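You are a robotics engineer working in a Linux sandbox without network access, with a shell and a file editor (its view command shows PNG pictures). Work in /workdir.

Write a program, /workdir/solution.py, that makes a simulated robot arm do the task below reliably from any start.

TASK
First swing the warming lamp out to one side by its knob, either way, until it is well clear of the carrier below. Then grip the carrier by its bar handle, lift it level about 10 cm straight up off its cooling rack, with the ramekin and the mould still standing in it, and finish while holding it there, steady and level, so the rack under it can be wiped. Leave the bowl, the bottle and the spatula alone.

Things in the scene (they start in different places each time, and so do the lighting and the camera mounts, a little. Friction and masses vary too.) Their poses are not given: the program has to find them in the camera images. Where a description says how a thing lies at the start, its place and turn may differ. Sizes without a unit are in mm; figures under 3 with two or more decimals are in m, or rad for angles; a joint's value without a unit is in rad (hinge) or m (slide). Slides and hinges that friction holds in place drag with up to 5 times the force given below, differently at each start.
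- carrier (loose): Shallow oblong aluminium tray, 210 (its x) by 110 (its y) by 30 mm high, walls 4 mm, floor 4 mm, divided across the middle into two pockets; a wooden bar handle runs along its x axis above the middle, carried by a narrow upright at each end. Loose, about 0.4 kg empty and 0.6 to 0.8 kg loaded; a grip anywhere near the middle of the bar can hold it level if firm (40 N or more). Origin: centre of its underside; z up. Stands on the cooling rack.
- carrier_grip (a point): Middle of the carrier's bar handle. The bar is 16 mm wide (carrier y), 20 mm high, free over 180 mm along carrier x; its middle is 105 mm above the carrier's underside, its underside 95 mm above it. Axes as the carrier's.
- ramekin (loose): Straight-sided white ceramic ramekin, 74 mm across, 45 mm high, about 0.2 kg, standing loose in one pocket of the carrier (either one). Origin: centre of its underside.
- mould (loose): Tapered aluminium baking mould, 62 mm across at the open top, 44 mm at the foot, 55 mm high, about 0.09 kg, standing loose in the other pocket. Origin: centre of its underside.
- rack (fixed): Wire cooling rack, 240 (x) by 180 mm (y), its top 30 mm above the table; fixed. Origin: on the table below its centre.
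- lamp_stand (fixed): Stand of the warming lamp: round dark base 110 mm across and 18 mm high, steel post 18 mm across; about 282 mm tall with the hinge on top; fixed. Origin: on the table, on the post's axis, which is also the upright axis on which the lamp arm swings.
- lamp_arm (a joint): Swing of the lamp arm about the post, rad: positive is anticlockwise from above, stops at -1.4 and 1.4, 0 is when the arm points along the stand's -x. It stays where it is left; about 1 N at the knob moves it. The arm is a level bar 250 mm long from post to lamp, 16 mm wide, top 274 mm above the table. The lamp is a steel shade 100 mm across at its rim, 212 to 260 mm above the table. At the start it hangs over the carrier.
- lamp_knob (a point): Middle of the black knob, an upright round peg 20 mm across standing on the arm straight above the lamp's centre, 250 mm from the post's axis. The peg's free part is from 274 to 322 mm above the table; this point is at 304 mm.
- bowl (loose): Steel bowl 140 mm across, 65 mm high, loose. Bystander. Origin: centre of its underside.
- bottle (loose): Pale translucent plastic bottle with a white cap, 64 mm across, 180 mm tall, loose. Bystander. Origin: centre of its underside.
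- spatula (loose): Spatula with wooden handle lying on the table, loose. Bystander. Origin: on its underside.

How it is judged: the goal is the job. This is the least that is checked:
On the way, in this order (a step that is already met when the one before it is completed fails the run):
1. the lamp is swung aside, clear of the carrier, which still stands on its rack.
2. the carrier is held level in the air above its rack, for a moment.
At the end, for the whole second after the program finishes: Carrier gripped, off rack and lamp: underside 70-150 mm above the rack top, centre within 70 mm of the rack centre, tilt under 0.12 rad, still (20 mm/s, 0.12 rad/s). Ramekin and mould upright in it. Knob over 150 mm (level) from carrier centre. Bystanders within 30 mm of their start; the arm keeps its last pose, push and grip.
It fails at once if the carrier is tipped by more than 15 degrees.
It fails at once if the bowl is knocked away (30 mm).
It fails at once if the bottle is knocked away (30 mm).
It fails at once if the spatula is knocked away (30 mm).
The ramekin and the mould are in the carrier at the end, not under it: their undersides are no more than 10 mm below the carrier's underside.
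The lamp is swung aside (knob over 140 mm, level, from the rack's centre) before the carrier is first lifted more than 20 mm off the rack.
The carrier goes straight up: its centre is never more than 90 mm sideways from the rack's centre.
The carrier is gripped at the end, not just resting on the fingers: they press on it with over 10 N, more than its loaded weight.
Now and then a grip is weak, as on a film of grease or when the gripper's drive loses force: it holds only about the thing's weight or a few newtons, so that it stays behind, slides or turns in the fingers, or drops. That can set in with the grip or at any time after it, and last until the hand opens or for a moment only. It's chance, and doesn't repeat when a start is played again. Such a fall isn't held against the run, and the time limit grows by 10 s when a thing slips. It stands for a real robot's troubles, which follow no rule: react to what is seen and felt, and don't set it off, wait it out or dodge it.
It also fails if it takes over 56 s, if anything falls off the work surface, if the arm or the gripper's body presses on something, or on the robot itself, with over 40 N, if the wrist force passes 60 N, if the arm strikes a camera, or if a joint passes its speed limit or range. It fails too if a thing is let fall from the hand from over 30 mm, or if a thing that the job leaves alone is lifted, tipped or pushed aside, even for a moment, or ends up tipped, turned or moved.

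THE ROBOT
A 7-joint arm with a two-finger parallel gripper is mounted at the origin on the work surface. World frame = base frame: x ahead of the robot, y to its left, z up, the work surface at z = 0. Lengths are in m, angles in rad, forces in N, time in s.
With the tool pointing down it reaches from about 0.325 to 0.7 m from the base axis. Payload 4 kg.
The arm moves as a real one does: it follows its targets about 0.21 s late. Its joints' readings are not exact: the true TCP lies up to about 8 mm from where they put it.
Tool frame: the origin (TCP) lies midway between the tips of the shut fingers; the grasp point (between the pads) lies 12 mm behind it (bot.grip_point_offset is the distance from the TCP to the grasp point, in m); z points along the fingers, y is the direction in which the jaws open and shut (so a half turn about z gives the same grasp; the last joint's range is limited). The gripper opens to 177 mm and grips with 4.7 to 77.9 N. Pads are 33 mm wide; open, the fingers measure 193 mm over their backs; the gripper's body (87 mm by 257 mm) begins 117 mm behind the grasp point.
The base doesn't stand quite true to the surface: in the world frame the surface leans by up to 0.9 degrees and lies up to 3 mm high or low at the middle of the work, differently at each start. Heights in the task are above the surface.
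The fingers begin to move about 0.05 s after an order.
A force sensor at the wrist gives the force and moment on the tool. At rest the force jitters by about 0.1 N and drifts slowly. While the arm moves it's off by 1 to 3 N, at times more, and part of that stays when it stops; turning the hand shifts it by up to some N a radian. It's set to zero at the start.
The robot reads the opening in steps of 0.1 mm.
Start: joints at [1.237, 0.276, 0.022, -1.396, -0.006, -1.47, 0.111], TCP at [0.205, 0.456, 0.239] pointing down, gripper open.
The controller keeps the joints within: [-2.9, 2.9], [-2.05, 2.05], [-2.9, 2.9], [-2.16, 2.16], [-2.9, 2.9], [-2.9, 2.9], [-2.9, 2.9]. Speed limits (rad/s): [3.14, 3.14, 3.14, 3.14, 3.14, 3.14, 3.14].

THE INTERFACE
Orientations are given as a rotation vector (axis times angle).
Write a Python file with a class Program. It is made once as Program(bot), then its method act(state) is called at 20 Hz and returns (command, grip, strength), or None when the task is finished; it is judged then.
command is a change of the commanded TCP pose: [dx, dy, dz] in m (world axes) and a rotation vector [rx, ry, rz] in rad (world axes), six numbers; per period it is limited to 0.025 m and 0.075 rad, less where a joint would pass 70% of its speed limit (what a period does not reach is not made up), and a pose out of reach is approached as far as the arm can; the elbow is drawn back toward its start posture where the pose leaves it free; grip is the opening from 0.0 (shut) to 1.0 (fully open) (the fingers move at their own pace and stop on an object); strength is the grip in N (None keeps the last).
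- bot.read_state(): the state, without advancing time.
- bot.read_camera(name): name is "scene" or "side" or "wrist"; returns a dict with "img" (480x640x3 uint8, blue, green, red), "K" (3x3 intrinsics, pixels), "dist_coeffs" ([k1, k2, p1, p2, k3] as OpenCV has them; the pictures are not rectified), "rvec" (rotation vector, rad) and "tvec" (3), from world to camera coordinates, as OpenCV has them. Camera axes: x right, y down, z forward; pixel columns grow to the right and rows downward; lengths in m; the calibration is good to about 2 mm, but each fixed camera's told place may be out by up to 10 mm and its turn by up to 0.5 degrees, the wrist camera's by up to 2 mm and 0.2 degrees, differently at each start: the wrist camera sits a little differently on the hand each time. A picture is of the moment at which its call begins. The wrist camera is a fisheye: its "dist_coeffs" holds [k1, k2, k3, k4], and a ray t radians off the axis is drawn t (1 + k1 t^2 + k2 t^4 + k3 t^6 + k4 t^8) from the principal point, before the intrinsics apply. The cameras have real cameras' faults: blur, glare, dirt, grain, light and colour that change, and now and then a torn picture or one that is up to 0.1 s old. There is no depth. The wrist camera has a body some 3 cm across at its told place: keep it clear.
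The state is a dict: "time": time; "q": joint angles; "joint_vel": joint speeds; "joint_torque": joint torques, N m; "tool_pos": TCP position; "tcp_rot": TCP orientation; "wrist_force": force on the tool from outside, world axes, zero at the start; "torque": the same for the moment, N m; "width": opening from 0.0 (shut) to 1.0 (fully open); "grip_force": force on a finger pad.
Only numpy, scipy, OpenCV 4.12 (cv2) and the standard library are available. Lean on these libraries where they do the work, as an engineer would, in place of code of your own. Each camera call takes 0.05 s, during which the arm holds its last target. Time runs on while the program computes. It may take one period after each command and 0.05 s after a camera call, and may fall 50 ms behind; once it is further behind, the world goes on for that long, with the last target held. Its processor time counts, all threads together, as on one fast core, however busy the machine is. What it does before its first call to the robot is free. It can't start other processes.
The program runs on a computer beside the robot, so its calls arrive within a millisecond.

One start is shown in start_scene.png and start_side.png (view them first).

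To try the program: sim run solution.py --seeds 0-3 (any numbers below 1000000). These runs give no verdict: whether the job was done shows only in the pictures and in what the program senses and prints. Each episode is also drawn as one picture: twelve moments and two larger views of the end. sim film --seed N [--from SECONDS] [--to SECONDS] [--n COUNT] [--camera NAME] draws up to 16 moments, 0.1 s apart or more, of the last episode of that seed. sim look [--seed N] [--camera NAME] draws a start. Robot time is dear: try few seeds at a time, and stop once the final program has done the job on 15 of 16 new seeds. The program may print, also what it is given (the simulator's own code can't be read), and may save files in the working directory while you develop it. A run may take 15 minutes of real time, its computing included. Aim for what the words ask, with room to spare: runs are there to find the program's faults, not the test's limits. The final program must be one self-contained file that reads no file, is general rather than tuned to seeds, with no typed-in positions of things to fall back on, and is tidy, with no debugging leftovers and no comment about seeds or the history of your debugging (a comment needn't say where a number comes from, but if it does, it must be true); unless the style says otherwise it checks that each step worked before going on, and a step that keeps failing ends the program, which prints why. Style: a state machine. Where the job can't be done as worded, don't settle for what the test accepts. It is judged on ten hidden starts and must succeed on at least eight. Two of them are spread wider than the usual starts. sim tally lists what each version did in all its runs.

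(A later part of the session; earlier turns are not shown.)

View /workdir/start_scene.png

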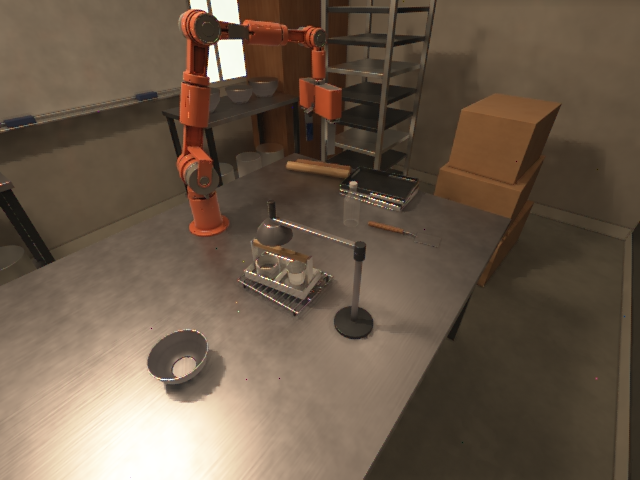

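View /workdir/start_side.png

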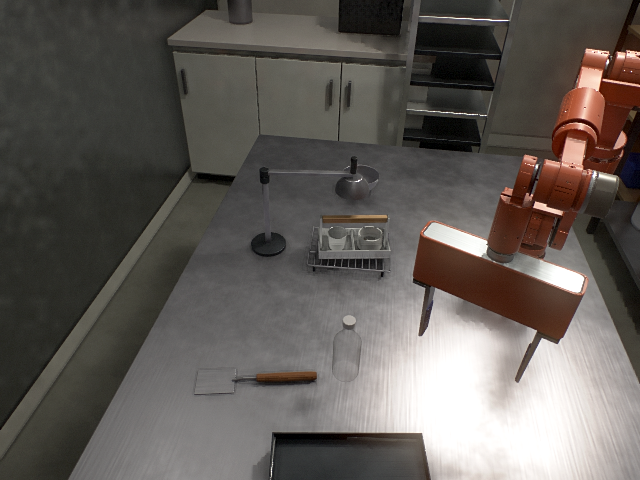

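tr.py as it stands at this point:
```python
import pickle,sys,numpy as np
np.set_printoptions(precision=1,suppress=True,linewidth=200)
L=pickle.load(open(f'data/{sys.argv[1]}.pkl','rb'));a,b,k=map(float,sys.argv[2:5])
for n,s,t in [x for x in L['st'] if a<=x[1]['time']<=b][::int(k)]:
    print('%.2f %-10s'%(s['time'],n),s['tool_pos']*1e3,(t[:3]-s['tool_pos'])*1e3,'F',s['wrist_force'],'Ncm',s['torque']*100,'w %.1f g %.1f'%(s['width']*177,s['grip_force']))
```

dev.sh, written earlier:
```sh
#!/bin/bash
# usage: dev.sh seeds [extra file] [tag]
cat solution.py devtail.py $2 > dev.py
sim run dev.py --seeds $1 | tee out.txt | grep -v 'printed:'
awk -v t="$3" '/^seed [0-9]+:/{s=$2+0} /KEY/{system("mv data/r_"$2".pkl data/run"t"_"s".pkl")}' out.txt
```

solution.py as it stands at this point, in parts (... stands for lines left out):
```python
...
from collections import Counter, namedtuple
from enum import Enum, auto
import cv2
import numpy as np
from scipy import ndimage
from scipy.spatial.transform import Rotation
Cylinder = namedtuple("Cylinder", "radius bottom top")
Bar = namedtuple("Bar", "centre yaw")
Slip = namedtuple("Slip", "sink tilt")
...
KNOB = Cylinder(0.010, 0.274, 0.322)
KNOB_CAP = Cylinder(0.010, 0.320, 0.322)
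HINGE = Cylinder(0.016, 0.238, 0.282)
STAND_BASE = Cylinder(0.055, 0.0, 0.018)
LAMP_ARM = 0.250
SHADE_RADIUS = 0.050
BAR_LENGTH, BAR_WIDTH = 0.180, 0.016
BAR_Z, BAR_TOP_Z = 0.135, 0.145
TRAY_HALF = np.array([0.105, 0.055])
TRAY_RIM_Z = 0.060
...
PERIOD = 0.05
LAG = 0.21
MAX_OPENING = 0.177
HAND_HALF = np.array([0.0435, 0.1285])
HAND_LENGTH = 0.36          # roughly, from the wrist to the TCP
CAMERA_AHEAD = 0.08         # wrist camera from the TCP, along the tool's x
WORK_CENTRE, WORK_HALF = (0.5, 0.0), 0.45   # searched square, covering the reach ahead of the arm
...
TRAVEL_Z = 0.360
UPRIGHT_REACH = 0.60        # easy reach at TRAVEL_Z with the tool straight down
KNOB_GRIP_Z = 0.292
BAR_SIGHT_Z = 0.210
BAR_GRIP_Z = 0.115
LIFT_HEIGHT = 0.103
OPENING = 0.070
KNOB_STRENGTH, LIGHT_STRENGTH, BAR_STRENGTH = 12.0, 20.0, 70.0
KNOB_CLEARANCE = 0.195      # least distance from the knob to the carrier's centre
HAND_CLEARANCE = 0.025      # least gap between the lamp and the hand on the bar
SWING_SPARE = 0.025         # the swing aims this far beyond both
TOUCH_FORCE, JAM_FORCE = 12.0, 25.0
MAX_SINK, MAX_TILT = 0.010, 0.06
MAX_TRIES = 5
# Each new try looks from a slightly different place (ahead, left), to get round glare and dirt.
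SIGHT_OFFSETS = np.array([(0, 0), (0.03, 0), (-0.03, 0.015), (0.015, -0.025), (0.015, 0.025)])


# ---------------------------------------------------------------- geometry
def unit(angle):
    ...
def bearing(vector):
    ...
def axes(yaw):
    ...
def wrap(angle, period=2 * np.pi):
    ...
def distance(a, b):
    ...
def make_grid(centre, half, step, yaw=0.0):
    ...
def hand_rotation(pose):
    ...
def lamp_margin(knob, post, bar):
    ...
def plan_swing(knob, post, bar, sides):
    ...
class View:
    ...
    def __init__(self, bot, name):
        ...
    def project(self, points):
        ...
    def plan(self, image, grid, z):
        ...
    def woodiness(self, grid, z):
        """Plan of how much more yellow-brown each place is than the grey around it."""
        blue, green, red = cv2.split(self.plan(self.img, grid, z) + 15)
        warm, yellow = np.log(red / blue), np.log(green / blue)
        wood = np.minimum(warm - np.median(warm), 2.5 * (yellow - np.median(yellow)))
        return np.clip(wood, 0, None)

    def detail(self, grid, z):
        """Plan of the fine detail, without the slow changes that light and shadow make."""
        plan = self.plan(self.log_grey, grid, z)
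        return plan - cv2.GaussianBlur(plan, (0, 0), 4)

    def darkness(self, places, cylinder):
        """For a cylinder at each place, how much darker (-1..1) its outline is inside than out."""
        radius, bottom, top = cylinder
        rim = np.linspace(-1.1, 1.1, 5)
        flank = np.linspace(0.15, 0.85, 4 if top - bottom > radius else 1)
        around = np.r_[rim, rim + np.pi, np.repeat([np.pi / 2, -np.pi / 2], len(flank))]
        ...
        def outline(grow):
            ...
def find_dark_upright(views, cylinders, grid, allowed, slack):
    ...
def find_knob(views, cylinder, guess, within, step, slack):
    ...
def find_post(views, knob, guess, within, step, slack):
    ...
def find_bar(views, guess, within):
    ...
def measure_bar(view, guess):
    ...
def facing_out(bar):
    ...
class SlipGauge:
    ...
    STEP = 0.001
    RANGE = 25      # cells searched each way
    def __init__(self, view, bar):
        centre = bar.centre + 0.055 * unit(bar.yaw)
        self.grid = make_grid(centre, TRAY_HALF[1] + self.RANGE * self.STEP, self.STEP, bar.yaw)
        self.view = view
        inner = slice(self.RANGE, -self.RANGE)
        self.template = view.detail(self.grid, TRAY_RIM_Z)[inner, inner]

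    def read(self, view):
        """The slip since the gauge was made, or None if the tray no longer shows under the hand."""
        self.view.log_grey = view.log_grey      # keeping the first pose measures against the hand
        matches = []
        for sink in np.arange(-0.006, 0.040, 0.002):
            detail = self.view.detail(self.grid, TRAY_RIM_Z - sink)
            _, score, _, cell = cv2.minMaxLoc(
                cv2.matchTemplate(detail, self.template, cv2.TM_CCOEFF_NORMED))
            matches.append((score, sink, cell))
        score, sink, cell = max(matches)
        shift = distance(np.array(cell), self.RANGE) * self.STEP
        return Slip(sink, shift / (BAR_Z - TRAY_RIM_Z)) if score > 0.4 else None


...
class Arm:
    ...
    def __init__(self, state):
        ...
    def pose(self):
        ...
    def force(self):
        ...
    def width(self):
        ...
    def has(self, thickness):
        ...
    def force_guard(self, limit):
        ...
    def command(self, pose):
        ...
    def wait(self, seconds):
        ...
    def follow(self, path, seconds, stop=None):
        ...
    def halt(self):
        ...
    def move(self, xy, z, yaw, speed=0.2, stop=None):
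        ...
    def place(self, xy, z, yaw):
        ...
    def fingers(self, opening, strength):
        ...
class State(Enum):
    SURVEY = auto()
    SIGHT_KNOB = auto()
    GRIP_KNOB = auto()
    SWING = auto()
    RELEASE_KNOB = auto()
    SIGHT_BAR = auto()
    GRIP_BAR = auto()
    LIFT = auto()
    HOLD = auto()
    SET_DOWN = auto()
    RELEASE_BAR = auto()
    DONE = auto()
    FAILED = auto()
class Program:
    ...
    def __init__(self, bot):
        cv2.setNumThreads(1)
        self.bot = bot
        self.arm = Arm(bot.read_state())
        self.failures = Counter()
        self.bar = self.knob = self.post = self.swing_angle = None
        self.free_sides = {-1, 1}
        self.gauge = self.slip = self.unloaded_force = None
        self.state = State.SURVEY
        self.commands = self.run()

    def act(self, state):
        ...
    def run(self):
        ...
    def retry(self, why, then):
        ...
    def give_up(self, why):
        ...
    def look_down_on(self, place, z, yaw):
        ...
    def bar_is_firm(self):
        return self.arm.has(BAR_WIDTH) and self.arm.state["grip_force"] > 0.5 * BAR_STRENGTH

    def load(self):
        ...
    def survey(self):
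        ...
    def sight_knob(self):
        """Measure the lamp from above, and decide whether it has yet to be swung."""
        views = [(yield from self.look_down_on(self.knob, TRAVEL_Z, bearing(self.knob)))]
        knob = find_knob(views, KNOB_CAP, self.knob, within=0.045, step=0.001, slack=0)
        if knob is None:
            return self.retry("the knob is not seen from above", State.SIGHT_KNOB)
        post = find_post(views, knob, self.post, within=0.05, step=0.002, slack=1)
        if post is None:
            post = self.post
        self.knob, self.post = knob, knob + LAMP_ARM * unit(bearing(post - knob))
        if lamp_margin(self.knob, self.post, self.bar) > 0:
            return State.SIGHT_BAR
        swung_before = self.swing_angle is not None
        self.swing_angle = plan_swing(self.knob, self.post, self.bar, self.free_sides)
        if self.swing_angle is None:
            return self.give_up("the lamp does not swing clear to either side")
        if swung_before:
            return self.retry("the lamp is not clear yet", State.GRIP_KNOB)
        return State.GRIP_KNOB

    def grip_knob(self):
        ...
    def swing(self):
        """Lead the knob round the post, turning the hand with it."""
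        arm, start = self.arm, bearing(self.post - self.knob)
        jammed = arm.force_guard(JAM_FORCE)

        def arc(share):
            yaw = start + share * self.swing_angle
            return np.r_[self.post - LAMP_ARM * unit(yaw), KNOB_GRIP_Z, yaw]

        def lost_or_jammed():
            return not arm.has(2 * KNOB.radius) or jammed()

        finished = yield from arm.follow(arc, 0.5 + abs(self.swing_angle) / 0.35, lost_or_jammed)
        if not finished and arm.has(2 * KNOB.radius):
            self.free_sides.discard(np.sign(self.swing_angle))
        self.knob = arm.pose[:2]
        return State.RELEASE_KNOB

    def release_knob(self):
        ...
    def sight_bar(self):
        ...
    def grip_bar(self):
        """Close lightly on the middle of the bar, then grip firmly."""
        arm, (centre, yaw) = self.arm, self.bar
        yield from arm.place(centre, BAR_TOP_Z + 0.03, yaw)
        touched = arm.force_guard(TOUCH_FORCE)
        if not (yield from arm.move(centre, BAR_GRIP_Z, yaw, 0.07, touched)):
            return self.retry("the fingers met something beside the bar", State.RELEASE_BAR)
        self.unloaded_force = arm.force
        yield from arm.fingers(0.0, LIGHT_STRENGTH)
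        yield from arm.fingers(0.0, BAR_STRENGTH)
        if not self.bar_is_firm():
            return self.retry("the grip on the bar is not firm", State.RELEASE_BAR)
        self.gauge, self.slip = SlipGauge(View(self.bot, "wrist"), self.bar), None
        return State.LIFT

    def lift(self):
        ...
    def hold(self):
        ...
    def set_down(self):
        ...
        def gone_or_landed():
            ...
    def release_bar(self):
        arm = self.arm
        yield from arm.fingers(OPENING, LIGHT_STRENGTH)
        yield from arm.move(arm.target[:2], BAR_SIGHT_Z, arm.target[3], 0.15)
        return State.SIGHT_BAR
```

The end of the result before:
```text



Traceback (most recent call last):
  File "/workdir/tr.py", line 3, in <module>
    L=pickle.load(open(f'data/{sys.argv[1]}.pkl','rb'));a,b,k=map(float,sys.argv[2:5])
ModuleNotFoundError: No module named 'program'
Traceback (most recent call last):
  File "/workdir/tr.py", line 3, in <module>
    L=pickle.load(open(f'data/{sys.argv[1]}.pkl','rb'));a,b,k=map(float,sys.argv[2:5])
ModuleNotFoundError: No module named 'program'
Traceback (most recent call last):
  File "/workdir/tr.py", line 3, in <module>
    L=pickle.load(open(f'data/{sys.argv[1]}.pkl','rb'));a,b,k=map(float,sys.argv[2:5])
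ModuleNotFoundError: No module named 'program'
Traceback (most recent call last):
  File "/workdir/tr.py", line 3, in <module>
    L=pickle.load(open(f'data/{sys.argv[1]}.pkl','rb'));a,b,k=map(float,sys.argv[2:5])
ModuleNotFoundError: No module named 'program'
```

```bash
cd /workdir; sed -i '1a import solution; sys.modules["program"]=solution' tr.py
python3 tr.py run_0 22 25.5 2; echo; python3 tr.py run_2 21.5 23.5 2; echo; python3 tr.py run_1 7 13.5 4;echo; python3 tr.py run_1 20.5 26 3
```

```text
22.01 GRIP_BAR   [504.8 -16.4 130.6] [ -0.5   0.4 -14.2] F [ 4.  -3.6  0.1] Ncm [-13.7 -14.2  -4.7] w 70.0 g 0.0
22.11 GRIP_BAR   [504.8 -16.4 124. ] [-0.4  0.4 -9. ] F [ 4.  -4.5 -0.2] Ncm [-14.7 -14.   -5.1] w 70.0 g 0.0
22.21 GRIP_BAR   [504.7 -16.4 119.3] [-0.3  0.4 -4.3] F [ 3.9 -4.  -0.7] Ncm [-13.8 -13.3  -4.7] w 70.0 g 0.0
22.31 GRIP_BAR   [504.8 -16.4 116.7] [-0.4  0.4 -1.7] F [ 4.1 -4.  -0.1] Ncm [-14.3 -14.5  -5.7] w 70.0 g 0.0
22.41 GRIP_BAR   [504.8 -16.4 115.6] [-0.4  0.5 -0.6] F [ 4.1 -4.  -0.1] Ncm [-13.7 -14.6  -5.5] w 70.0 g 0.0
22.51 GRIP_BAR   [504.9 -16.4 115.2] [-0.5  0.4 -0.2] F [ 4.  -3.9  0.1] Ncm [-13.8 -14.8  -5. ] w 70.0 g 0.0
22.61 GRIP_BAR   [504.9 -16.4 115. ] [-0.5  0.5 -0. ] F [ 3.8 -4.1  0. ] Ncm [-14.1 -14.4  -5. ] w 57.7 g 0.0
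22.71 GRIP_BAR   [504.8 -16.4 114.9] [-0.4  0.4  0.1] F [ 4.2 -4.1 -0.1] Ncm [-14.3 -14.4  -5.2] w 38.7 g 0.0
22.81 GRIP_BAR   [504.8 -16.1 114.9] [-0.4  0.2  0.1] F [3.4 0.2 1.6] Ncm [ 67.8 -13.7  -4.4] w 18.8 g 1.2
22.91 GRIP_BAR   [505.  -15.8 114.8] [-0.6 -0.1  0.2] F [ 3.8 -3.1  0.2] Ncm [ 14.6 -14.4  -5.7] w 15.8 g 20.0
23.01 GRIP_BAR   [505.  -15.8 114.8] [-0.6 -0.1  0.2] F [ 3.8 -3.   1.2] Ncm [ 17.3 -14.1  -8.9] w 15.8 g 20.0
23.11 GRIP_BAR   [505.  -15.9 114.8] [-0.6 -0.1  0.2] F [ 3.8 -3.   1.5] Ncm [ 22.3 -13.6 -10.6] w 15.6 g 70.0
23.21 GRIP_BAR   [505.  -15.9 114.8] [-0.6 -0.   0.2] F [ 3.8 -2.5  1.9] Ncm [ 31.3 -12.4 -11.8] w 15.7 g 52.7
23.46 LIFT       [505.  -16.1 114.8] [-0.6  0.1  0.9] F [ 3.8 -2.1  3.1] Ncm [ 42.9 -11.6  -9. ] w 15.7 g 52.0
23.56 LIFT       [505.  -16.2 114.8] [-0.6  0.2  3. ] F [ 3.9 -2.1  3. ] Ncm [ 44.1 -12.1  -6.9] w 15.7 g 52.0
23.66 LIFT       [505.  -16.3 114.8] [-0.6  0.3  6.4] F [ 4.7 -2.7  1.7] Ncm [ 32.8 -36.4  -5.4] w 15.7 g 52.0
23.76 LIFT       [503.4 -16.9 114.9] [ 1.   0.9 11. ] F [ 4.3 -3.9 -4.4] Ncm [ -5.3 -28.9  -5.6] w 15.7 g 52.0
23.86 LIFT       [501.9 -17.  116.3] [ 2.5  1.1 15.4] F [ 3.9 -3.9 -5.7] Ncm [  0.3 -12.5  -5.9] w 15.7 g 52.0
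23.96 LIFT       [502.6 -16.8 120.5] [ 1.8  0.9 17.8] F [ 4.4 -3.8 -5.8] Ncm [  7.1 -13.9  -4.1] w 15.7 g 52.0
24.06 LIFT       [503.6 -16.8 126.9] [ 0.8  0.9 18.9] F [ 3.5 -4.  -5.8] Ncm [ -3.3 -13.9  -4.3] w 15.8 g 52.0
24.16 LIFT       [504.1 -16.9 134. ] [ 0.3  0.9 19.8] F [ 3.7 -4.5 -4.4] Ncm [-20.2 -12.4  -4.5] w 15.7 g 52.0
24.26 LIFT       [504.4 -16.8 141.7] [ 0.   0.9 20.5] F [ 4.6 -4.1 -4.5] Ncm [-11.2 -13.3  -5.2] w 15.4 g 52.0
24.36 LIFT       [505.1 -16.6 151. ] [-0.6 -0.2 -4.7] F [ 3.6 -4.1  0.7] Ncm [-14.1 -16.3  -5.8] w 3.8 g 0.0
24.61 SET_DOWN   [506.1 -16.7 152.7] [-0.7  0.3  1.5] F [ 4.3 -4.   0.2] Ncm [-14.7 -14.3  -5.6] w 0.5 g 0.0
24.71 RELEASE_BAR [505.6 -16.9 151.3] [-0.2  0.6  3. ] F [ 3.5 -4.1  0. ] Ncm [-14.2 -12.1  -4.6] w 0.5 g 0.0
24.81 RELEASE_BAR [504.9 -16.9 151.5] [0.4 0.6 2.8] F [ 3.3 -3.8 -0.3] Ncm [-13.5 -12.3  -4.5] w 12.7 g 0.0
24.91 RELEASE_BAR [504.6 -16.8 152.7] [0.8 0.5 1.5] F [ 3.4 -4.   0. ] Ncm [-15.2 -12.4  -5. ] w 31.8 g 0.0
25.01 RELEASE_BAR [505.1 -16.8 153.4] [0.3 0.4 0.8] F [ 3.8 -4.4 -0.1] Ncm [-15.6 -14.4  -5.5] w 51.6 g 0.0
25.11 RELEASE_BAR [505.3 -16.7 153.7] [0.  0.4 0.5] F [ 3.9 -4.2 -0.4] Ncm [-14.8 -14.9  -5.2] w 67.1 g 0.0
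25.21 RELEASE_BAR [505.5 -16.7 153.8] [-0.1  0.4  0.4] F [ 3.9 -4.2 -0.2] Ncm [-14.6 -13.6  -4.4] w 69.6 g 0.0
25.31 RELEASE_BAR [505.6 -16.7 153.9] [-0.2  0.4  0.3] F [ 3.9 -4.2 -0.1] Ncm [-15.2 -13.6  -4.5] w 70.0 g 0.0
25.41 RELEASE_BAR [505.7 -16.7 154. ] [-0.3  0.4  1.4] F [ 3.9 -4.  -0.3] Ncm [-15.7 -14.1  -5.6] w 70.0 g 0.0

21.50 GRIP_BAR   [501.   14.3 134.2] [ -0.3   0.9 -16.3] F [-1.2 -0.4 -0.8] Ncm [-1.7 -1.4 -1.8] w 70.0 g 0.0
21.60 GRIP_BAR   [501.   14.5 126.9] [ -0.3   0.7 -11.6] F [-2.2 -0.8 -0.6] Ncm [-1.8 -1.1 -1.6] w 70.0 g 0.0
21.70 GRIP_BAR   [500.9  14.6 121.2] [-0.2  0.6 -6.2] F [-2.  -0.9 -0.1] Ncm [-1.6 -1.3 -1.6] w 70.0 g 0.0
21.80 GRIP_BAR   [500.9  14.6 117.6] [-0.2  0.5 -2.6] F [-1.6 -0.9 -0.9] Ncm [-2.  -0.8 -1.8] w 70.0 g 0.0
21.90 GRIP_BAR   [500.9  14.6 115.9] [-0.2  0.5 -0.9] F [-1.6 -1.2 -0.4] Ncm [-1.8 -1.4 -1.2] w 70.0 g 0.0
22.00 GRIP_BAR   [501.   14.6 115.3] [-0.3  0.5 -0.3] F [-1.4 -1.1 -0.5] Ncm [-1.4 -1.2 -0.7] w 70.0 g 0.0
22.10 GRIP_BAR   [501.   14.6 115. ] [-0.3  0.5  0. ] F [-1.5 -1.1 -0.4] Ncm [-0.6 -1.  -0.9] w 65.6 g 0.0
22.20 GRIP_BAR   [501.   14.6 114.9] [-0.3  0.5  0.1] F [-1.7 -0.8 -0.4] Ncm [-1.9 -1.2 -1.8] w 48.3 g 0.0
22.30 GRIP_BAR   [501.   14.6 114.8] [-0.3  0.5  0.2] F [-1.5 -0.7 -0.3] Ncm [-1.2 -1.4 -1.4] w 28.8 g 0.0
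22.40 GRIP_BAR   [501.3  15.1 114.8] [-0.6  0.1  0.2] F [-1.8 -0.5 -0.2] Ncm [28.6 -8.4 -0.6] w 15.9 g 20.0
22.50 GRIP_BAR   [501.3  15.  114.8] [-0.6  0.1  0.2] F [-1.9 -0.8  0.2] Ncm [17.1 -4.9 -2.4] w 15.9 g 20.0
22.60 GRIP_BAR   [501.3  15.  114.8] [-0.6  0.1  0.2] F [-1.8 -0.7  0.2] Ncm [20.3 -5.6 -4.4] w 15.9 g 16.7
22.70 GRIP_BAR   [501.3  15.  114.8] [-0.6  0.1  0.2] F [-1.6 -0.6  0.1] Ncm [ 22.2 -10.3  -5.7] w 15.9 g 16.1
22.80 RELEASE_BAR [501.3  15.  114.8] [-0.6  0.1  0.2] F [-1.6 -0.5  0.9] Ncm [ 24.5 -12.   -6.7] w 15.9 g 16.1
22.90 RELEASE_BAR [501.   14.8 114.6] [-0.3  0.3  0.4] F [-1.9 -1.1 -0.4] Ncm [-3.4  0.4 -1.6] w 20.2 g 0.0
23.00 RELEASE_BAR [501.   14.7 114.5] [-0.3  0.5  0.5] F [-1.8 -0.9 -0.2] Ncm [-2.1 -0.2 -1. ] w 37.5 g 0.0
23.10 RELEASE_BAR [501.   14.6 114.5] [-0.3  0.5  0.5] F [-1.6 -0.7 -0.2] Ncm [-2.1 -1.2 -1.2] w 57.1 g 0.0
23.20 RELEASE_BAR [501.   14.6 114.5] [-0.3  0.6  0.5] F [-1.7 -0.7 -0. ] Ncm [-1.8 -0.4 -1.2] w 68.4 g 0.0
23.30 RELEASE_BAR [501.   14.7 114.5] [-0.3  0.5  0.5] F [-1.8 -0.7 -0. ] Ncm [-1.7 -1.  -1. ] w 69.8 g 0.0
23.40 RELEASE_BAR [501.   14.7 114.6] [-0.3  0.4  0.4] F [-1.8 -0.6 -0.1] Ncm [-1.9 -1.1 -1.6] w 70.0 g 0.0
23.50 RELEASE_BAR [500.9  14.7 114.6] [-0.2  0.4  4.1] F [-1.9 -0.8  0.2] Ncm [-2.  -1.3 -2. ] w 70.0 g 0.0

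7.04 GRIP_KNOB  [468.2 163.6 344. ] [-0.2  0.4 -9.6] F [-1.9 -0.5  0.2] Ncm [-2.2 -3.2 -1.1] w 70.0 g 0.0
7.24 GRIP_KNOB  [468.3 163.6 336.3] [ -0.3   0.4 -20.2] F [-2.5 -0.9 -0.1] Ncm [-2.  -3.3 -0.5] w 70.0 g 0.0
7.44 GRIP_KNOB  [468.3 163.7 320.2] [ -0.3   0.3 -21.3] F [-2.5 -0.1  0.5] Ncm [-1.7 -2.9 -0.8] w 70.0 g 0.0
7.64 GRIP_KNOB  [468.3 163.7 303.4] [ -0.3   0.3 -11.4] F [-2.5 -0.8  0.2] Ncm [-2.1 -4.2 -1.5] w 70.0 g 0.0
7.84 GRIP_KNOB  [468.2 163.7 294.2] [-0.2  0.3 -2.2] F [-2.6 -0.1  0.1] Ncm [-2.7 -2.9 -1.4] w 70.0 g 0.0
8.04 GRIP_KNOB  [468.3 163.7 292.2] [-0.3  0.3 -0.2] F [-2.2 -0.8  0.2] Ncm [-2.  -3.9 -1.9] w 70.0 g 0.0
8.24 GRIP_KNOB  [468.3 163.7 291.9] [-0.3  0.3  0.1] F [-2.2 -0.6  0.3] Ncm [-2.  -3.5 -1.2] w 38.7 g 0.0
8.44 SWING      [468.3 163.7 291.8] [-0.3  0.2  0.2] F [-2.2 -0.7  0.5] Ncm [ 1.2 -2.6 -0.8] w 19.7 g 12.0
8.64 SWING      [468.3 163.6 291.8] [ 0.7 -3.   0.2] F [-2.5 -0.2  0.9] Ncm [12.5  1.9 -1.9] w 19.7 g 12.0
8.84 SWING      [468.7 162.4 291.8] [ 2.7 -9.1  0.2] F [-3.2  1.6  1.5] Ncm [59.  20.7 -9.6] w 19.7 g 12.0
9.04 SWING      [470.9 155.3 291.8] [  4.4 -13.1   0.2] F [-2.9  1.8  0.7] Ncm [64.7 23.4 -6.9] w 19.7 g 12.0
9.24 SWING      [474.6 144.9 291.8] [  6.8 -17.    0.2] F [-2.5  2.4  1.7] Ncm [71.9 22.4 -5. ] w 19.7 g 12.0
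9.44 SWING      [480.1 131.7 291.7] [  9.6 -20.1   0.3] F [-2.7  2.2  1.2] Ncm [75.6 21.  -4.9] w 19.7 g 12.0
9.64 SWING      [487.7 116.2 291.6] [ 12.8 -22.3   0.4] F [-2.6  1.8 -1.6] Ncm [80.3 25.2 -7. ] w 19.7 g 12.0
9.84 SWING      [497.7  99.1 291.5] [ 15.9 -23.    0.5] F [-1.8  1.8 -1.2] Ncm [86.9 24.5 -9. ] w 19.8 g 12.1
10.04 SWING      [509.9  81.6 291.4] [ 18.6 -22.4   0.6] F [-0.6  2.1 -2.1] Ncm [ 92.8  21.7 -11.6] w 19.8 g 12.1
10.24 SWING      [524.1  64.6 291.2] [ 20.6 -20.8   0.8] F [-1.   2.4 -2.3] Ncm [ 95.7  21.1 -13.1] w 19.8 g 12.1
10.44 SWING      [539.6  49.1 291. ] [ 21.6 -18.3   1. ] F [-0.8  2.5 -3.5] Ncm [ 97.6  17.8 -15.1] w 19.8 g 12.1
10.64 SWING      [555.6  35.5 290.7] [ 21.5 -15.3   1.3] F [-0.5  2.4 -5.5] Ncm [100.4  16.3 -17.4] w 19.8 g 12.1
10.84 SWING      [571.2  24.3 290.5] [ 19.9 -12.2   1.5] F [-1.   3.6 -5.1] Ncm [100.   18.9 -21.2] w 19.8 g 12.1
11.04 SWING      [585.5  15.5 290.3] [17.  -9.   1.7] F [-1.   2.5 -5.6] Ncm [ 95.1  24.3 -21.5] w 19.8 g 12.0
11.24 SWING      [597.6   9.  290.1] [13.  -6.1  1.9] F [-0.5  3.7 -8.1] Ncm [ 94.1  28.4 -20.2] w 19.8 g 12.0
11.44 SWING      [607.3   4.4 290. ] [ 7.5 -3.3  2. ] F [ -0.7   2.5 -12.6] Ncm [ 94.1  33.8 -15.4] w 19.8 g 12.0
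11.64 SWING      [612.8   2.  290. ] [ 2.5 -1.   2. ] F [ -0.6   2.9 -16.1] Ncm [ 95.2  37.6 -13.4] w 19.8 g 12.0
11.84 SWING      [614.5   1.3 290.1] [ 0.8 -0.3  1.9] F [ -0.9   3.  -20.1] Ncm [ 94.   39.4 -11.9] w 19.8 g 12.0
12.04 RELEASE_KNOB [618.1  -2.6 295.4] [-2.9  3.5 -3.4] F [ 1.3 -0.3  1.8] Ncm [-4.3 -9.4 -0.1] w 32.0 g 0.0
12.24 RELEASE_KNOB [617.9  -3.5 295.3] [-2.6  4.4 -3.3] F [0.3 0.4 1. ] Ncm [-0.2 -1.4  0.5] w 66.9 g 0.0
12.44 RELEASE_KNOB [616.6  -0.5 293.6] [-1.4  1.4 -1.6] F [ 0.5 -0.1  0.4] Ncm [ 0.4 -3.1  0. ] w 70.0 g 0.0
12.64 RELEASE_KNOB [616.    0.6 292.9] [-0.7  0.3  5.6] F [0.4 0.4 0.4] Ncm [ 1.  -3.8 -0.1] w 70.0 g 0.0
12.84 RELEASE_KNOB [614.2   0.4 297.1] [ 1.1  0.5 25.4] F [ 0.9  0.2 -0.1] Ncm [-2.  -3.7 -1. ] w 70.0 g 0.0
13.04 RELEASE_KNOB [615.    1.1 316.9] [ 0.2 -0.2 31.9] F [0.3 0.4 0.5] Ncm [ 0.1 -3.4  0.2] w 70.0 g 0.0
13.24 RELEASE_KNOB [615.7   0.5 340.2] [-0.5  0.4 19.8] F [1.5 0.4 1.1] Ncm [-2.2 -3.8 -0.6] w 70.0 g 0.0
13.44 RELEASE_KNOB [615.8   0.3 353.9] [-0.5  0.6  6.1] F [-0.1 -0.1  0.3] Ncm [-0.7  0.8  0.4] w 70.0 g 0.0

20.54 GRIP_BAR   [458.2 173.7 174.9] [ 0.1 -0.8  0.1] F [-2.1 -0.7  0.3] Ncm [-2.9 -4.4 -1.4] w 70.0 g 0.0
20.69 GRIP_BAR   [458.5 173.2 174.9] [-0.2 -0.3  0.1] F [-2.5 -1.1  0.5] Ncm [-2.9 -4.3 -2. ] w 70.0 g 0.0
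20.84 GRIP_BAR   [458.5 172.5 174.9] [-0.3  0.4 -2.8] F [-2.5 -0.9  0.3] Ncm [-2.3 -3.3 -1.5] w 70.0 g 0.0
20.99 GRIP_BAR   [458.9 172.5 174.4] [ -0.7   0.4 -10.7] F [-2.5 -0.6  0. ] Ncm [-3.1 -0.9 -1.1] w 70.0 g 0.0
21.14 GRIP_BAR   [460.  173.4 169.6] [ -1.8  -0.5 -18. ] F [-2.4 -0.4 -0.4] Ncm [-1.9 -2.2 -1.2] w 70.0 g 0.0
21.29 GRIP_BAR   [459.2 173.1 159.5] [ -0.9  -0.2 -21.1] F [-2.1 -0.1  0.1] Ncm [-2.1 -2.7 -0.7] w 70.0 g 0.0
21.44 GRIP_BAR   [458.8 173.1 147. ] [ -0.6  -0.1 -20.7] F [-2.4 -1.   0.1] Ncm [-2.7 -3.3 -1.2] w 70.0 g 0.0
21.59 GRIP_BAR   [458.7 173.  134.4] [ -0.4  -0.1 -16.4] F [-2.6 -0.8 -0.1] Ncm [-2.5 -3.1 -1.3] w 70.0 g 0.0
21.74 GRIP_BAR   [458.6 173.  124. ] [-0.3 -0.1 -9. ] F [-2.5 -0.8  0.2] Ncm [-2.  -3.6 -0.9] w 70.0 g 0.0
21.89 GRIP_BAR   [458.5 172.9 117.7] [-0.3 -0.  -2.7] F [-3.  -0.9  0. ] Ncm [-2.  -3.6 -1.5] w 70.0 g 0.0
22.04 GRIP_BAR   [458.6 173.  115.6] [-0.4 -0.1 -0.6] F [-2.3 -0.6 -0.2] Ncm [-2.2 -2.6 -1.2] w 70.0 g 0.0
22.19 GRIP_BAR   [458.6 173.  115.1] [-0.4 -0.1 -0.1] F [-2.4 -0.5  0. ] Ncm [-2.5 -2.8 -1.2] w 65.6 g 0.0
22.34 GRIP_BAR   [458.6 173.  114.9] [-0.4 -0.1  0.1] F [-2.4 -0.6  0.2] Ncm [-2.  -3.6 -1.7] w 38.7 g 0.0
22.49 GRIP_BAR   [458.6 173.  114.9] [-0.3 -0.1  0.1] F [-2.2 -0.5  0.3] Ncm [ 5.1 -2.2 -0.8] w 15.8 g 20.0
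22.64 GRIP_BAR   [458.6 173.  114.8] [-0.3 -0.1  0.2] F [-2.2 -0.4  1.1] Ncm [ 7.7 -4.5 -0.9] w 15.8 g 20.0
22.79 GRIP_BAR   [458.6 173.  114.8] [-0.3 -0.1  0.2] F [-2.1 -0.3  1.8] Ncm [ 8.1 -3.7 -1.9] w 15.6 g 70.0
23.09 LIFT       [458.6 173.  114.8] [-0.3 -0.1  0.9] F [-2.3 -0.1  3.2] Ncm [11.8 -1.5 -1.3] w 15.6 g 70.0
23.24 LIFT       [458.6 173.  114.8] [-0.3 -0.1  4.5] F [-2.2 -0.1  3.3] Ncm [12.7 -1.  -1.4] w 15.6 g 70.0
23.39 LIFT       [458.5 173.  114.9] [-0.3 -0.1 11. ] F [-0.7 -0.2 -5.2] Ncm [  8.8 -34.7  -1. ] w 15.6 g 70.0
23.54 LIFT       [455.  171.5 117.5] [ 3.3  1.4 17.3] F [-4.3 -0.8 -6.9] Ncm [-18.3  43.3  -0.7] w 15.6 g 70.0
23.69 LIFT       [457.1 172.6 126.7] [ 1.1  0.3 19.1] F [-1.8 -0.4 -6.9] Ncm [ 0.6 -3.5 -1.7] w 15.6 g 70.0
23.84 LIFT       [457.6 172.9 137.6] [ 0.6  0.  20.5] F [-2.6 -1.  -6.7] Ncm [-3.4  6.  -1.3] w 15.6 g 70.0
23.99 LIFT       [458.  173.1 149.5] [ 0.2 -0.2 21.3] F [-2.   0.7 -6.6] Ncm [-1.6  5.4 -0.7] w 15.6 g 70.0
24.14 LIFT       [458.2 173.3 162. ] [ 0.  -0.4 21.3] F [-3.2  0.1 -6.3] Ncm [-1.8  5.2 -1.5] w 15.6 g 70.0
24.29 LIFT       [458.4 173.2 174.5] [-0.2 -0.3 20.1] F [-1.8 -0.5 -6.3] Ncm [-2.4  6.6 -0.6] w 15.6 g 70.0
24.44 LIFT       [458.6 173.1 186.6] [-0.3 -0.2 17.8] F [-2.4 -0.6 -6.4] Ncm [-2.7  6.3 -1.6] w 15.6 g 70.0
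24.59 LIFT       [458.6 173.  197.3] [-0.4 -0.1 14.5] F [-2.8 -0.7 -6.7] Ncm [-2.8  5.9 -0.5] w 15.6 g 70.0
24.74 LIFT       [458.6 173.  206.2] [-0.4 -0.  10.3] F [-2.1 -0.2 -7. ] Ncm [-2.9  6.2 -1. ] w 15.6 g 70.0
24.89 LIFT       [458.6 172.9 212.6] [-0.4 -0.   5.4] F [-2.2 -0.5 -6.6] Ncm [-2.6  6.3 -0.7] w 15.6 g 70.0
25.04 LIFT       [458.6 172.9 216.2] [-0.3 -0.   1.8] F [-2.4 -0.6 -6.4] Ncm [-3.   5.9 -1.9] w 15.6 g 70.0
25.19 LIFT       [458.5 172.9 217.3] [-0.3 -0.   0.7] F [-2.2 -0.5 -6.4] Ncm [-2.5  6.1 -1.1] w 15.6 g 70.0
25.34 HOLD       [458.5 172.9 217.6] [-0.3 -0.   0.4] F [-2.4 -0.3 -6.5] Ncm [-2.   5.9 -0.4] w 15.6 g 70.0
25.64 DONE       [458.5 172.9 217.8] [-0.3 -0.   0.2] F [-2.3 -0.4 -6.5] Ncm [-2.4  5.6 -1.1] w 15.6 g 70.0
```

```bash
cd /workdir; cat > ed.py <<'E'
s=open('solution.py').read()
def rep(a,b):
    global s
    assert s.count(a)==1,a
    s=s.replace(a,b)
rep('TOUCH_FORCE, JAM_FORCE = 12.0, 25.0\n','''TOUCH_FORCE, JAM_FORCE = 12.0, 16.0
FORCE_DEADBAND = 3.0
COMPLIANCE = 0.0007         # m/s per N, for giving way to the lamp's hinge
''')
rep('''    def detail(self, grid, z):
        """Plan of the fine detail, without the slow changes that light and shadow make."""
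        plan = self.plan(self.log_grey, grid, z)
        return plan - cv2.GaussianBlur(plan, (0, 0), 4)

''','')
rep('''        self.view = view
        inner = slice(self.RANGE, -self.RANGE)
        self.template = view.detail(self.grid, TRAY_RIM_Z)[inner, inner]
''','''        self.first_view = view
        inner = slice(self.RANGE, -self.RANGE)
        self.template = self.detail(view, 0.0)[inner, inner]

    def detail(self, view, sink):
        """Fine detail at the tray's rim. Using the first view's pose fixes the grid to the hand."""
        plan = self.first_view.plan(view.log_grey, self.grid, TRAY_RIM_Z - sink)
        return plan - cv2.GaussianBlur(plan, (0, 0), 4)
''')
rep('''        self.view.log_grey = view.log_grey      # keeping the first pose measures against the hand
''','')
rep('''            detail = self.view.detail(self.grid, TRAY_RIM_Z - sink)
''','')
rep('cv2.matchTemplate(detail,','cv2.matchTemplate(self.detail(view, sink),')
rep('self.gauge = self.slip = self.unloaded_force','self.gauge = self.unloaded_force')
rep('self.gauge, self.slip = SlipGauge(View(self.bot, "wrist"), self.bar), None','self.gauge = SlipGauge(View(self.bot, "wrist"), self.bar)')
rep('> 0.5 * BAR_STRENGTH','> 0.8 * BAR_STRENGTH')
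rep('''            post = self.post
''','''            post = self.post
        swung_before = self.swing_angle is not None
        if not swung_before:    # the fixed cameras misplace the bar much as they do the knob
            self.bar = Bar(self.bar.centre + knob - self.knob, self.bar.yaw)
''')
rep('''            return State.SIGHT_BAR
        swung_before = self.swing_angle is not None
''','''            return State.SIGHT_BAR
''')
a=s.index('        """Lead the knob round');b=s.index('        finished = yield')
s=s[:a]+'''        """Lead the knob round the post, turning with it and giving way to sideways forces."""
        arm, start = self.arm, bearing(self.post - self.knob)
        zero = arm.force
        give = np.zeros(2)      # toward the post, and up

        def push():
            """The force on the hand: toward the post, along the swing, and up."""
            force = arm.force - zero
            return np.append(axes(arm.pose[3]) @ force[:2], force[2])

        def arc(share):
            strain = push()[[0, 2]]
            give[:] += COMPLIANCE * PERIOD * (strain - strain.clip(-FORCE_DEADBAND, FORCE_DEADBAND))
            yaw = start + share * self.swing_angle
            return np.r_[self.post - (LAMP_ARM - give[0]) * unit(yaw), KNOB_GRIP_Z + give[1], yaw]

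        def lost_or_jammed():
            return not arm.has(2 * KNOB.radius) or abs(push()[1]) > JAM_FORCE

'''+s[b:]
open('solution.py','w').write(s)
E
grep -c COMPLIANCE solution.py; python3 ed.py && ./dev.sh 3-8 | grep -v drawn
cat > ev.py <<'E'
import pickle,sys,solution; sys.modules["program"]=solution
from solution import *
np.set_printoptions(precision=1,suppress=True,linewidth=200)
class B:
    def __init__(s,l): s.l=list(l)
    def read_camera(s,n): return s.l.pop(0)[2]
def view(L,i): return View(B(L['shots'][i-3:i]),L['shots'][i-1][0])
def crop(v,P,z=2,n=240):
    im=cv2.resize(v.img,None,fx=z,fy=z,interpolation=cv2.INTER_CUBIC).clip(0,255).astype(np.uint8)
    P=(v.project(np.array(P,float))+.5)*z-.5
    for q in P: cv2.circle(im,tuple(q.round().astype(int)),2,(0,255,0),-1)
    return cv2.getRectSubPix(im,(n,n),tuple(map(float,(P.max(0)+P.min(0))/2)))
if __name__=='__main__':
  rows=[]
  for s in sys.argv[1:]:
    L=pickle.load(open(f'data/run_{s}.pkl' if s.isdigit() else f'data/{s}.pkl','rb'));C=L['calls']
    kn=[c for c in C if c[0]=='knob' and c[2] is not None];mb=[c for c in C if c[0]=='mbar' and c[2]];po=[c for c in C if c[0]=='post']
    ks=[float(view(L,i).darkness(r[None],KNOB_CAP)[0]) for _,i,r in kn[1:]]
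    bar=mb[-1][2];gi=max(i for i,x in enumerate(L['shots']) if x[1]=='GRIP_BAR')+1
    g=SlipGauge(view(L,gi),bar);ev=view(L,len(L['shots'])-2)
    ms=cv2.matchTemplate(g.detail(ev,0),g.template,cv2.TM_CCOEFF_NORMED).max()
    F=np.array([x[1]['wrist_force'] for x in L['st'] if x[0]=='SWING'])
    w=view(L,mb[-1][1]).woodiness(make_grid(bar.centre,(.12,.004),.001,bar.yaw),BAR_TOP_Z).mean(0)
    print(s,'knob corr',(kn[1][2]-kn[0][2])*1e3,'scores',np.array(ks)*100,'post',[None if p[2] is None else round(1e3*distance(p[2],k[2])) for p,k in zip(po,kn)],'wood %.2f min %.2f len %d'%(np.median(w[40:-40]),w[40:-40].min(),(w>.4*np.median(w[40:-40])).sum()),'gauge %.2f'%ms,'swingF',abs(F-F[0]).max(0))
    T=[crop(view(L,i),[[*r,.322]],3,300) for _,i,r in (kn[1],kn[-1])]
    T.append(crop(view(L,mb[-1][1]),[[*(bar.centre+a*unit(bar.yaw)),.145] for a in(-.09,0,.09)],1.8,300))
    box=[[*(bar.centre+(TRAY_HALF*[a,b])@axes(bar.yaw)),.06+LIFT_HEIGHT] for a in(-1,1) for b in(-1,1)]+[[*(bar.centre+a*unit(bar.yaw)),.135+LIFT_HEIGHT] for a in(-.09,.09)]+[[*bar.centre,.03]]
    for sh in L['shots'][-2:]: T.append(crop(View(B([sh]*3),sh[0]),box,2.3,300))
    rows.append(np.hstack(T))
  cv2.imwrite('m.png',np.vstack(rows))
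E
python3 ev.py 3 4 5 6 7 8
```

View /workdir/m.png

```text
0
seed 3: ran (27.16 s, 0.66 s of it while the program computed)
  peaks (forces smoothed over 0.04 s; joint_speed as a share of its limit): {'wrist_N': 7.43, 'joint_speed': 0.34}
        slip Slip(sink=np.float64(0.0), tilt=np.float64(0.0))
    Done: the lamp is aside and the carrier (6.3 N) is held level
    KEY ea673d SIGHT_KNOB@13.6 SIGHT_BAR@15.9 GRIP_BAR@19.1 LIFT@23.0 HOLD@25.4 DONE@25.8
    swing 0.91 knob-bar 0.217 margin 0.022 reach 0.611 [0.4742 0.032 ] -0.19
seed 4: ran (26.65 s, 0.65 s of it while the program computed)
  peaks (forces smoothed over 0.04 s; joint_speed as a share of its limit): {'wrist_N': 7.22, 'joint_speed': 0.33}
        slip Slip(sink=np.float64(0.0), tilt=np.float64(0.0))
    Done: the lamp is aside and the carrier (7.4 N) is held level
    KEY 442e6c SIGHT_KNOB@13.4 SIGHT_BAR@15.4 GRIP_BAR@18.7 LIFT@22.5 HOLD@24.9 DONE@25.2
    swing 0.79 knob-bar 0.238 margin 0.043 reach 0.578 [0.4878 0.0485] -0.48
seed 5: ran (27.31 s, 0.71 s of it while the program computed)
  peaks (forces smoothed over 0.04 s; joint_speed as a share of its limit): {'wrist_N': 11.73, 'joint_speed': 0.34}
        slip Slip(sink=np.float64(0.002), tilt=np.float64(0.0))
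    Done: the lamp is aside and the carrier (6.9 N) is held level
    KEY bea75a SIGHT_KNOB@13.9 SIGHT_BAR@16.0 GRIP_BAR@19.3 LIFT@23.2 HOLD@25.5 DONE@25.9
    swing 0.95 knob-bar 0.223 margin 0.028 reach 0.590 [0.4707 0.0168] -0.44
seed 6: ran (27.16 s, 0.56 s of it while the program computed)
  peaks (forces smoothed over 0.04 s; joint_speed as a share of its limit): {'wrist_N': 9.94, 'joint_speed': 0.34}
        slip Slip(sink=np.float64(0.002), tilt=np.float64(0.0))
    Done: the lamp is aside and the carrier (7.3 N) is held level
    KEY 3c5be9 SIGHT_KNOB@13.8 SIGHT_BAR@16.0 GRIP_BAR@19.2 LIFT@23.0 HOLD@25.4 DONE@25.8
    swing 1.05 knob-bar 0.227 margin 0.028 reach 0.595 [0.4872 0.0663] -0.20
seed 7: ran (27.32 s, 0.57 s of it while the program computed)
  peaks (forces smoothed over 0.04 s; joint_speed as a share of its limit): {'wrist_N': 10.45, 'joint_speed': 0.34}
        slip Slip(sink=np.float64(0.0), tilt=np.float64(0.0))
    Done: the lamp is aside and the carrier (6.8 N) is held level
    KEY 56d413 SIGHT_KNOB@13.9 SIGHT_BAR@16.1 GRIP_BAR@19.3 LIFT@23.2 HOLD@25.5 DONE@25.9
    swing 1.03 knob-bar 0.233 margin 0.023 reach 0.597 [0.483  0.0094] 0.06
seed 8: ran (27.01 s, 0.51 s of it while the program computed)
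  peaks (forces smoothed over 0.04 s; joint_speed as a share of its limit): {'wrist_N': 6.82, 'joint_speed': 0.34}
        slip Slip(sink=np.float64(0.0), tilt=np.float64(0.0))
    Done: the lamp is aside and the carrier (6.3 N) is held level
    KEY b1e022 SIGHT_KNOB@13.6 SIGHT_BAR@15.8 GRIP_BAR@19.0 LIFT@22.9 HOLD@25.2 DONE@25.6
    swing -0.93 knob-bar 0.228 margin 0.017 reach 0.619 [0.5005 0.0452] 0.08
6 run
3 knob corr [-5. 11.] scores [89.9 95.6] post [253, 245, 251] wood 0.01 min 0.00 len 160 gauge 0.93 swingF [5.  5.3 3. ]
4 knob corr [ 6. -7.] scores [93.8 97. ] post [250, 240, 244] wood 0.01 min 0.00 len 144 gauge 0.94 swingF [2.9 2.8 4.5]
5 knob corr [-1.  4.] scores [92.1 92.9] post [246, 242, 246] wood 0.02 min 0.00 len 142 gauge 0.94 swingF [7.6 5.6 8.5]
6 knob corr [0. 0.] scores [68.7 80.6] post [250, 242, 245] wood 0.03 min 0.00 len 113 gauge 0.85 swingF [7.9 7.2 5.5]
7 knob corr [-3. -1.] scores [86.7 87.9] post [249, 244, 245] wood 0.02 min 0.00 len 104 gauge 0.96 swingF [7.6 4.5 7.9]
8 knob corr [-2. 10.] scores [95.4 97.6] post [251, 240, 240] wood 0.01 min 0.00 len 129 gauge 0.93 swingF [4.3 3.8 5.1]
```

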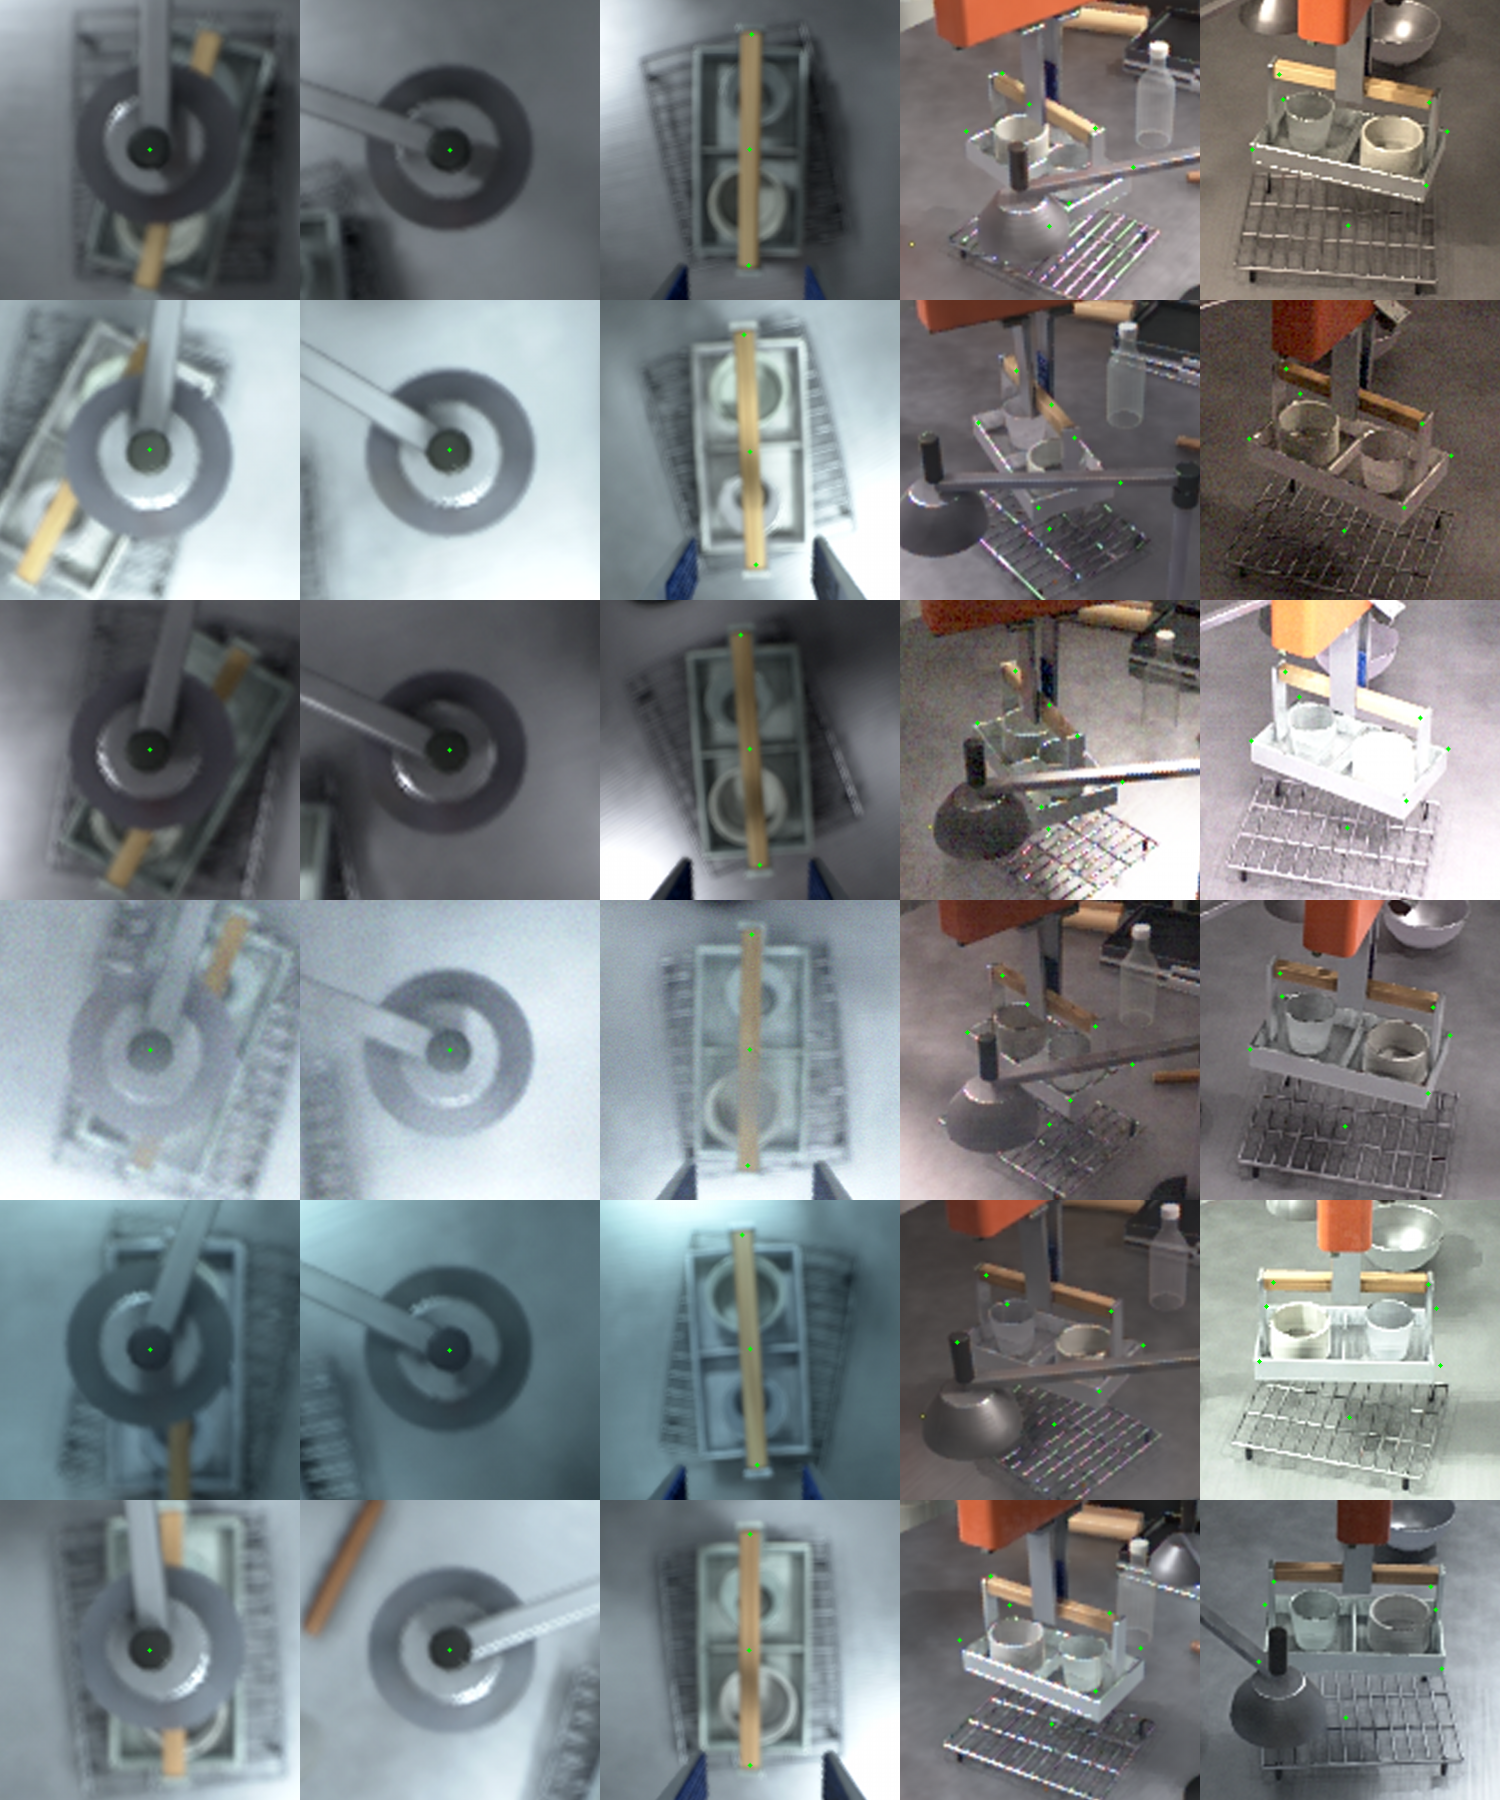

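```bash
cd /workdir; sed -i 's/(.12,.004),.001,bar.yaw),BAR_TOP_Z).mean(0)/(.12,.04),.001,bar.yaw),BAR_TOP_Z)[36:45].mean(0)/' ev.py
cat > mg.py <<'E'
from ev import *
import glob
def f(views,cylinders,grid,allowed,slack):
    places=grid[allowed];S=[]
    for v in views:
        for c in cylinders:
            s=np.zeros(allowed.shape);s[allowed]=v.darkness(places,c)
            S.append(ndimage.gaussian_filter(ndimage.maximum_filter(s,2*slack+1),max(1,slack/2))[allowed])
    s=np.mean(S,0);b=places[s.argmax()]
    print('%.2f/%.2f'%(s.max(),s[distance(places,b)>(.04 if len(views)>1 else .015)].max()),(np.array(S)[:,s.argmax()]*100).astype(int),end='  ');return b
solution.find_dark_upright=f
for s in sys.argv[1:]:
    L=pickle.load(open(f'data/run_{s}.pkl','rb'));V=[view(L,3),view(L,6)];print(s,end=' ')
    b=L['calls'][0][2];k=find_knob(V,KNOB,b.centre,.11,.003,4);p=find_post(V,k,k,.3,.004,3)
    W=[view(L,9)];k=find_knob(W,KNOB_CAP,k,.08,.001,0);find_post(W,k,p,.05,.002,1);print()
E
python3 mg.py 0 1 2 3 4 5 6 7 8
cat > x1.py <<'E'
# far side swing, and one forced set-down
_ps=plan_swing
def plan_swing(k,p,b,sides):
    a=_ps(k,p,b,sides)
    return _ps(k,p,b,{-np.sign(a)}) if abs(a)>.6 else a
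_rd=SlipGauge.read;_n=[0]
def _r(s,v):
    _n[0]+=1;r=_rd(s,v)
    return Slip(.012,0) if _n[0]==1 else r
SlipGauge.read=_r
E
cat > x2.py <<'E'
# swing into the end stop
_ps=plan_swing
def plan_swing(k,p,b,sides):
    a=_ps(k,p,b,sides)
    return np.sign(a)*1.75
E
./dev.sh 3 x1.py far| grep -v drawn; ./dev.sh 4 x2.py stop | grep -v drawn
```

```text
0 0.78/0.44 [80 76]  0.71/0.35 [60 77 57 87]  0.91/0.61 [90]  0.66/0.46 [56 75]  
1 0.56/0.53 [70 41]  0.68/0.37 [44 73 66 86]  0.92/0.72 [92]  0.64/0.46 [57 70]  
2 0.61/0.42 [65 56]  0.70/0.32 [69 68 58 81]  0.72/0.44 [71]  0.60/0.42 [55 63]  
3 0.67/0.55 [56 77]  0.78/0.38 [61 85 71 92]  0.88/0.79 [87]  0.63/0.41 [62 64]  
4 0.76/0.56 [72 79]  0.75/0.45 [60 82 67 89]  0.91/0.64 [90]  0.68/0.47 [60 75]  
5 0.76/0.49 [74 78]  0.75/0.39 [68 86 59 87]  0.90/0.65 [89]  0.71/0.49 [62 79]  
6 0.76/0.49 [70 81]  0.82/0.42 [64 86 84 90]  0.67/0.42 [67]  0.66/0.42 [56 74]  
7 0.66/0.43 [48 83]  0.73/0.36 [59 76 65 88]  0.85/0.67 [85]  0.59/0.41 [51 67]  
8 0.71/0.45 [52 89]  0.80/0.39 [64 85 80 89]  0.94/0.67 [93]  0.63/0.47 [51 74]  
seed 3: ran (39.36 s, 0.51 s of it while the program computed)
  peaks (forces smoothed over 0.04 s; joint_speed as a share of its limit): {'wrist_N': 7.41, 'joint_speed': 0.34}
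        slip Slip(sink=np.float64(0.0), tilt=np.float64(0.0))
    25.7 s, HOLD: the carrier has moved in the fingers; trying again
        slip Slip(sink=np.float64(0.0), tilt=np.float64(0.0))
        slip Slip(sink=np.float64(0.0), tilt=np.float64(0.0))
    Done: the lamp is aside and the carrier (6.6 N) is held level
    KEY ea673d SIGHT_KNOB@13.5 SIGHT_BAR@15.9 GRIP_BAR@19.0 LIFT@22.9 HOLD@25.3 SET_DOWN@25.7 RELEASE_BAR@28.4 SIGHT_BAR@30.2 GRIP_BAR@31.4 LIFT@35.2 HOLD@37.6 DONE@38.0
    swing -0.93 knob-bar 0.245 margin 0.034 reach 0.647 [0.4745 0.0307] -0.19
1 run
seed 4: ran (28.67 s, 0.53 s of it while the program computed)
  peaks (forces smoothed over 0.04 s; joint_speed as a share of its limit): {'wrist_N': 43.47, 'joint_speed': 0.35}
        slip Slip(sink=np.float64(0.0), tilt=np.float64(0.0))
    Done: the lamp is aside and the carrier (6.6 N) is held level
    KEY 442e6c SIGHT_KNOB@14.1 SIGHT_BAR@16.9 GRIP_BAR@20.7 LIFT@24.5 HOLD@26.9 DONE@27.3
    swing 1.75 knob-bar 0.345 margin 0.150 reach 0.699 [0.4878 0.0486] -0.48
1 run
```

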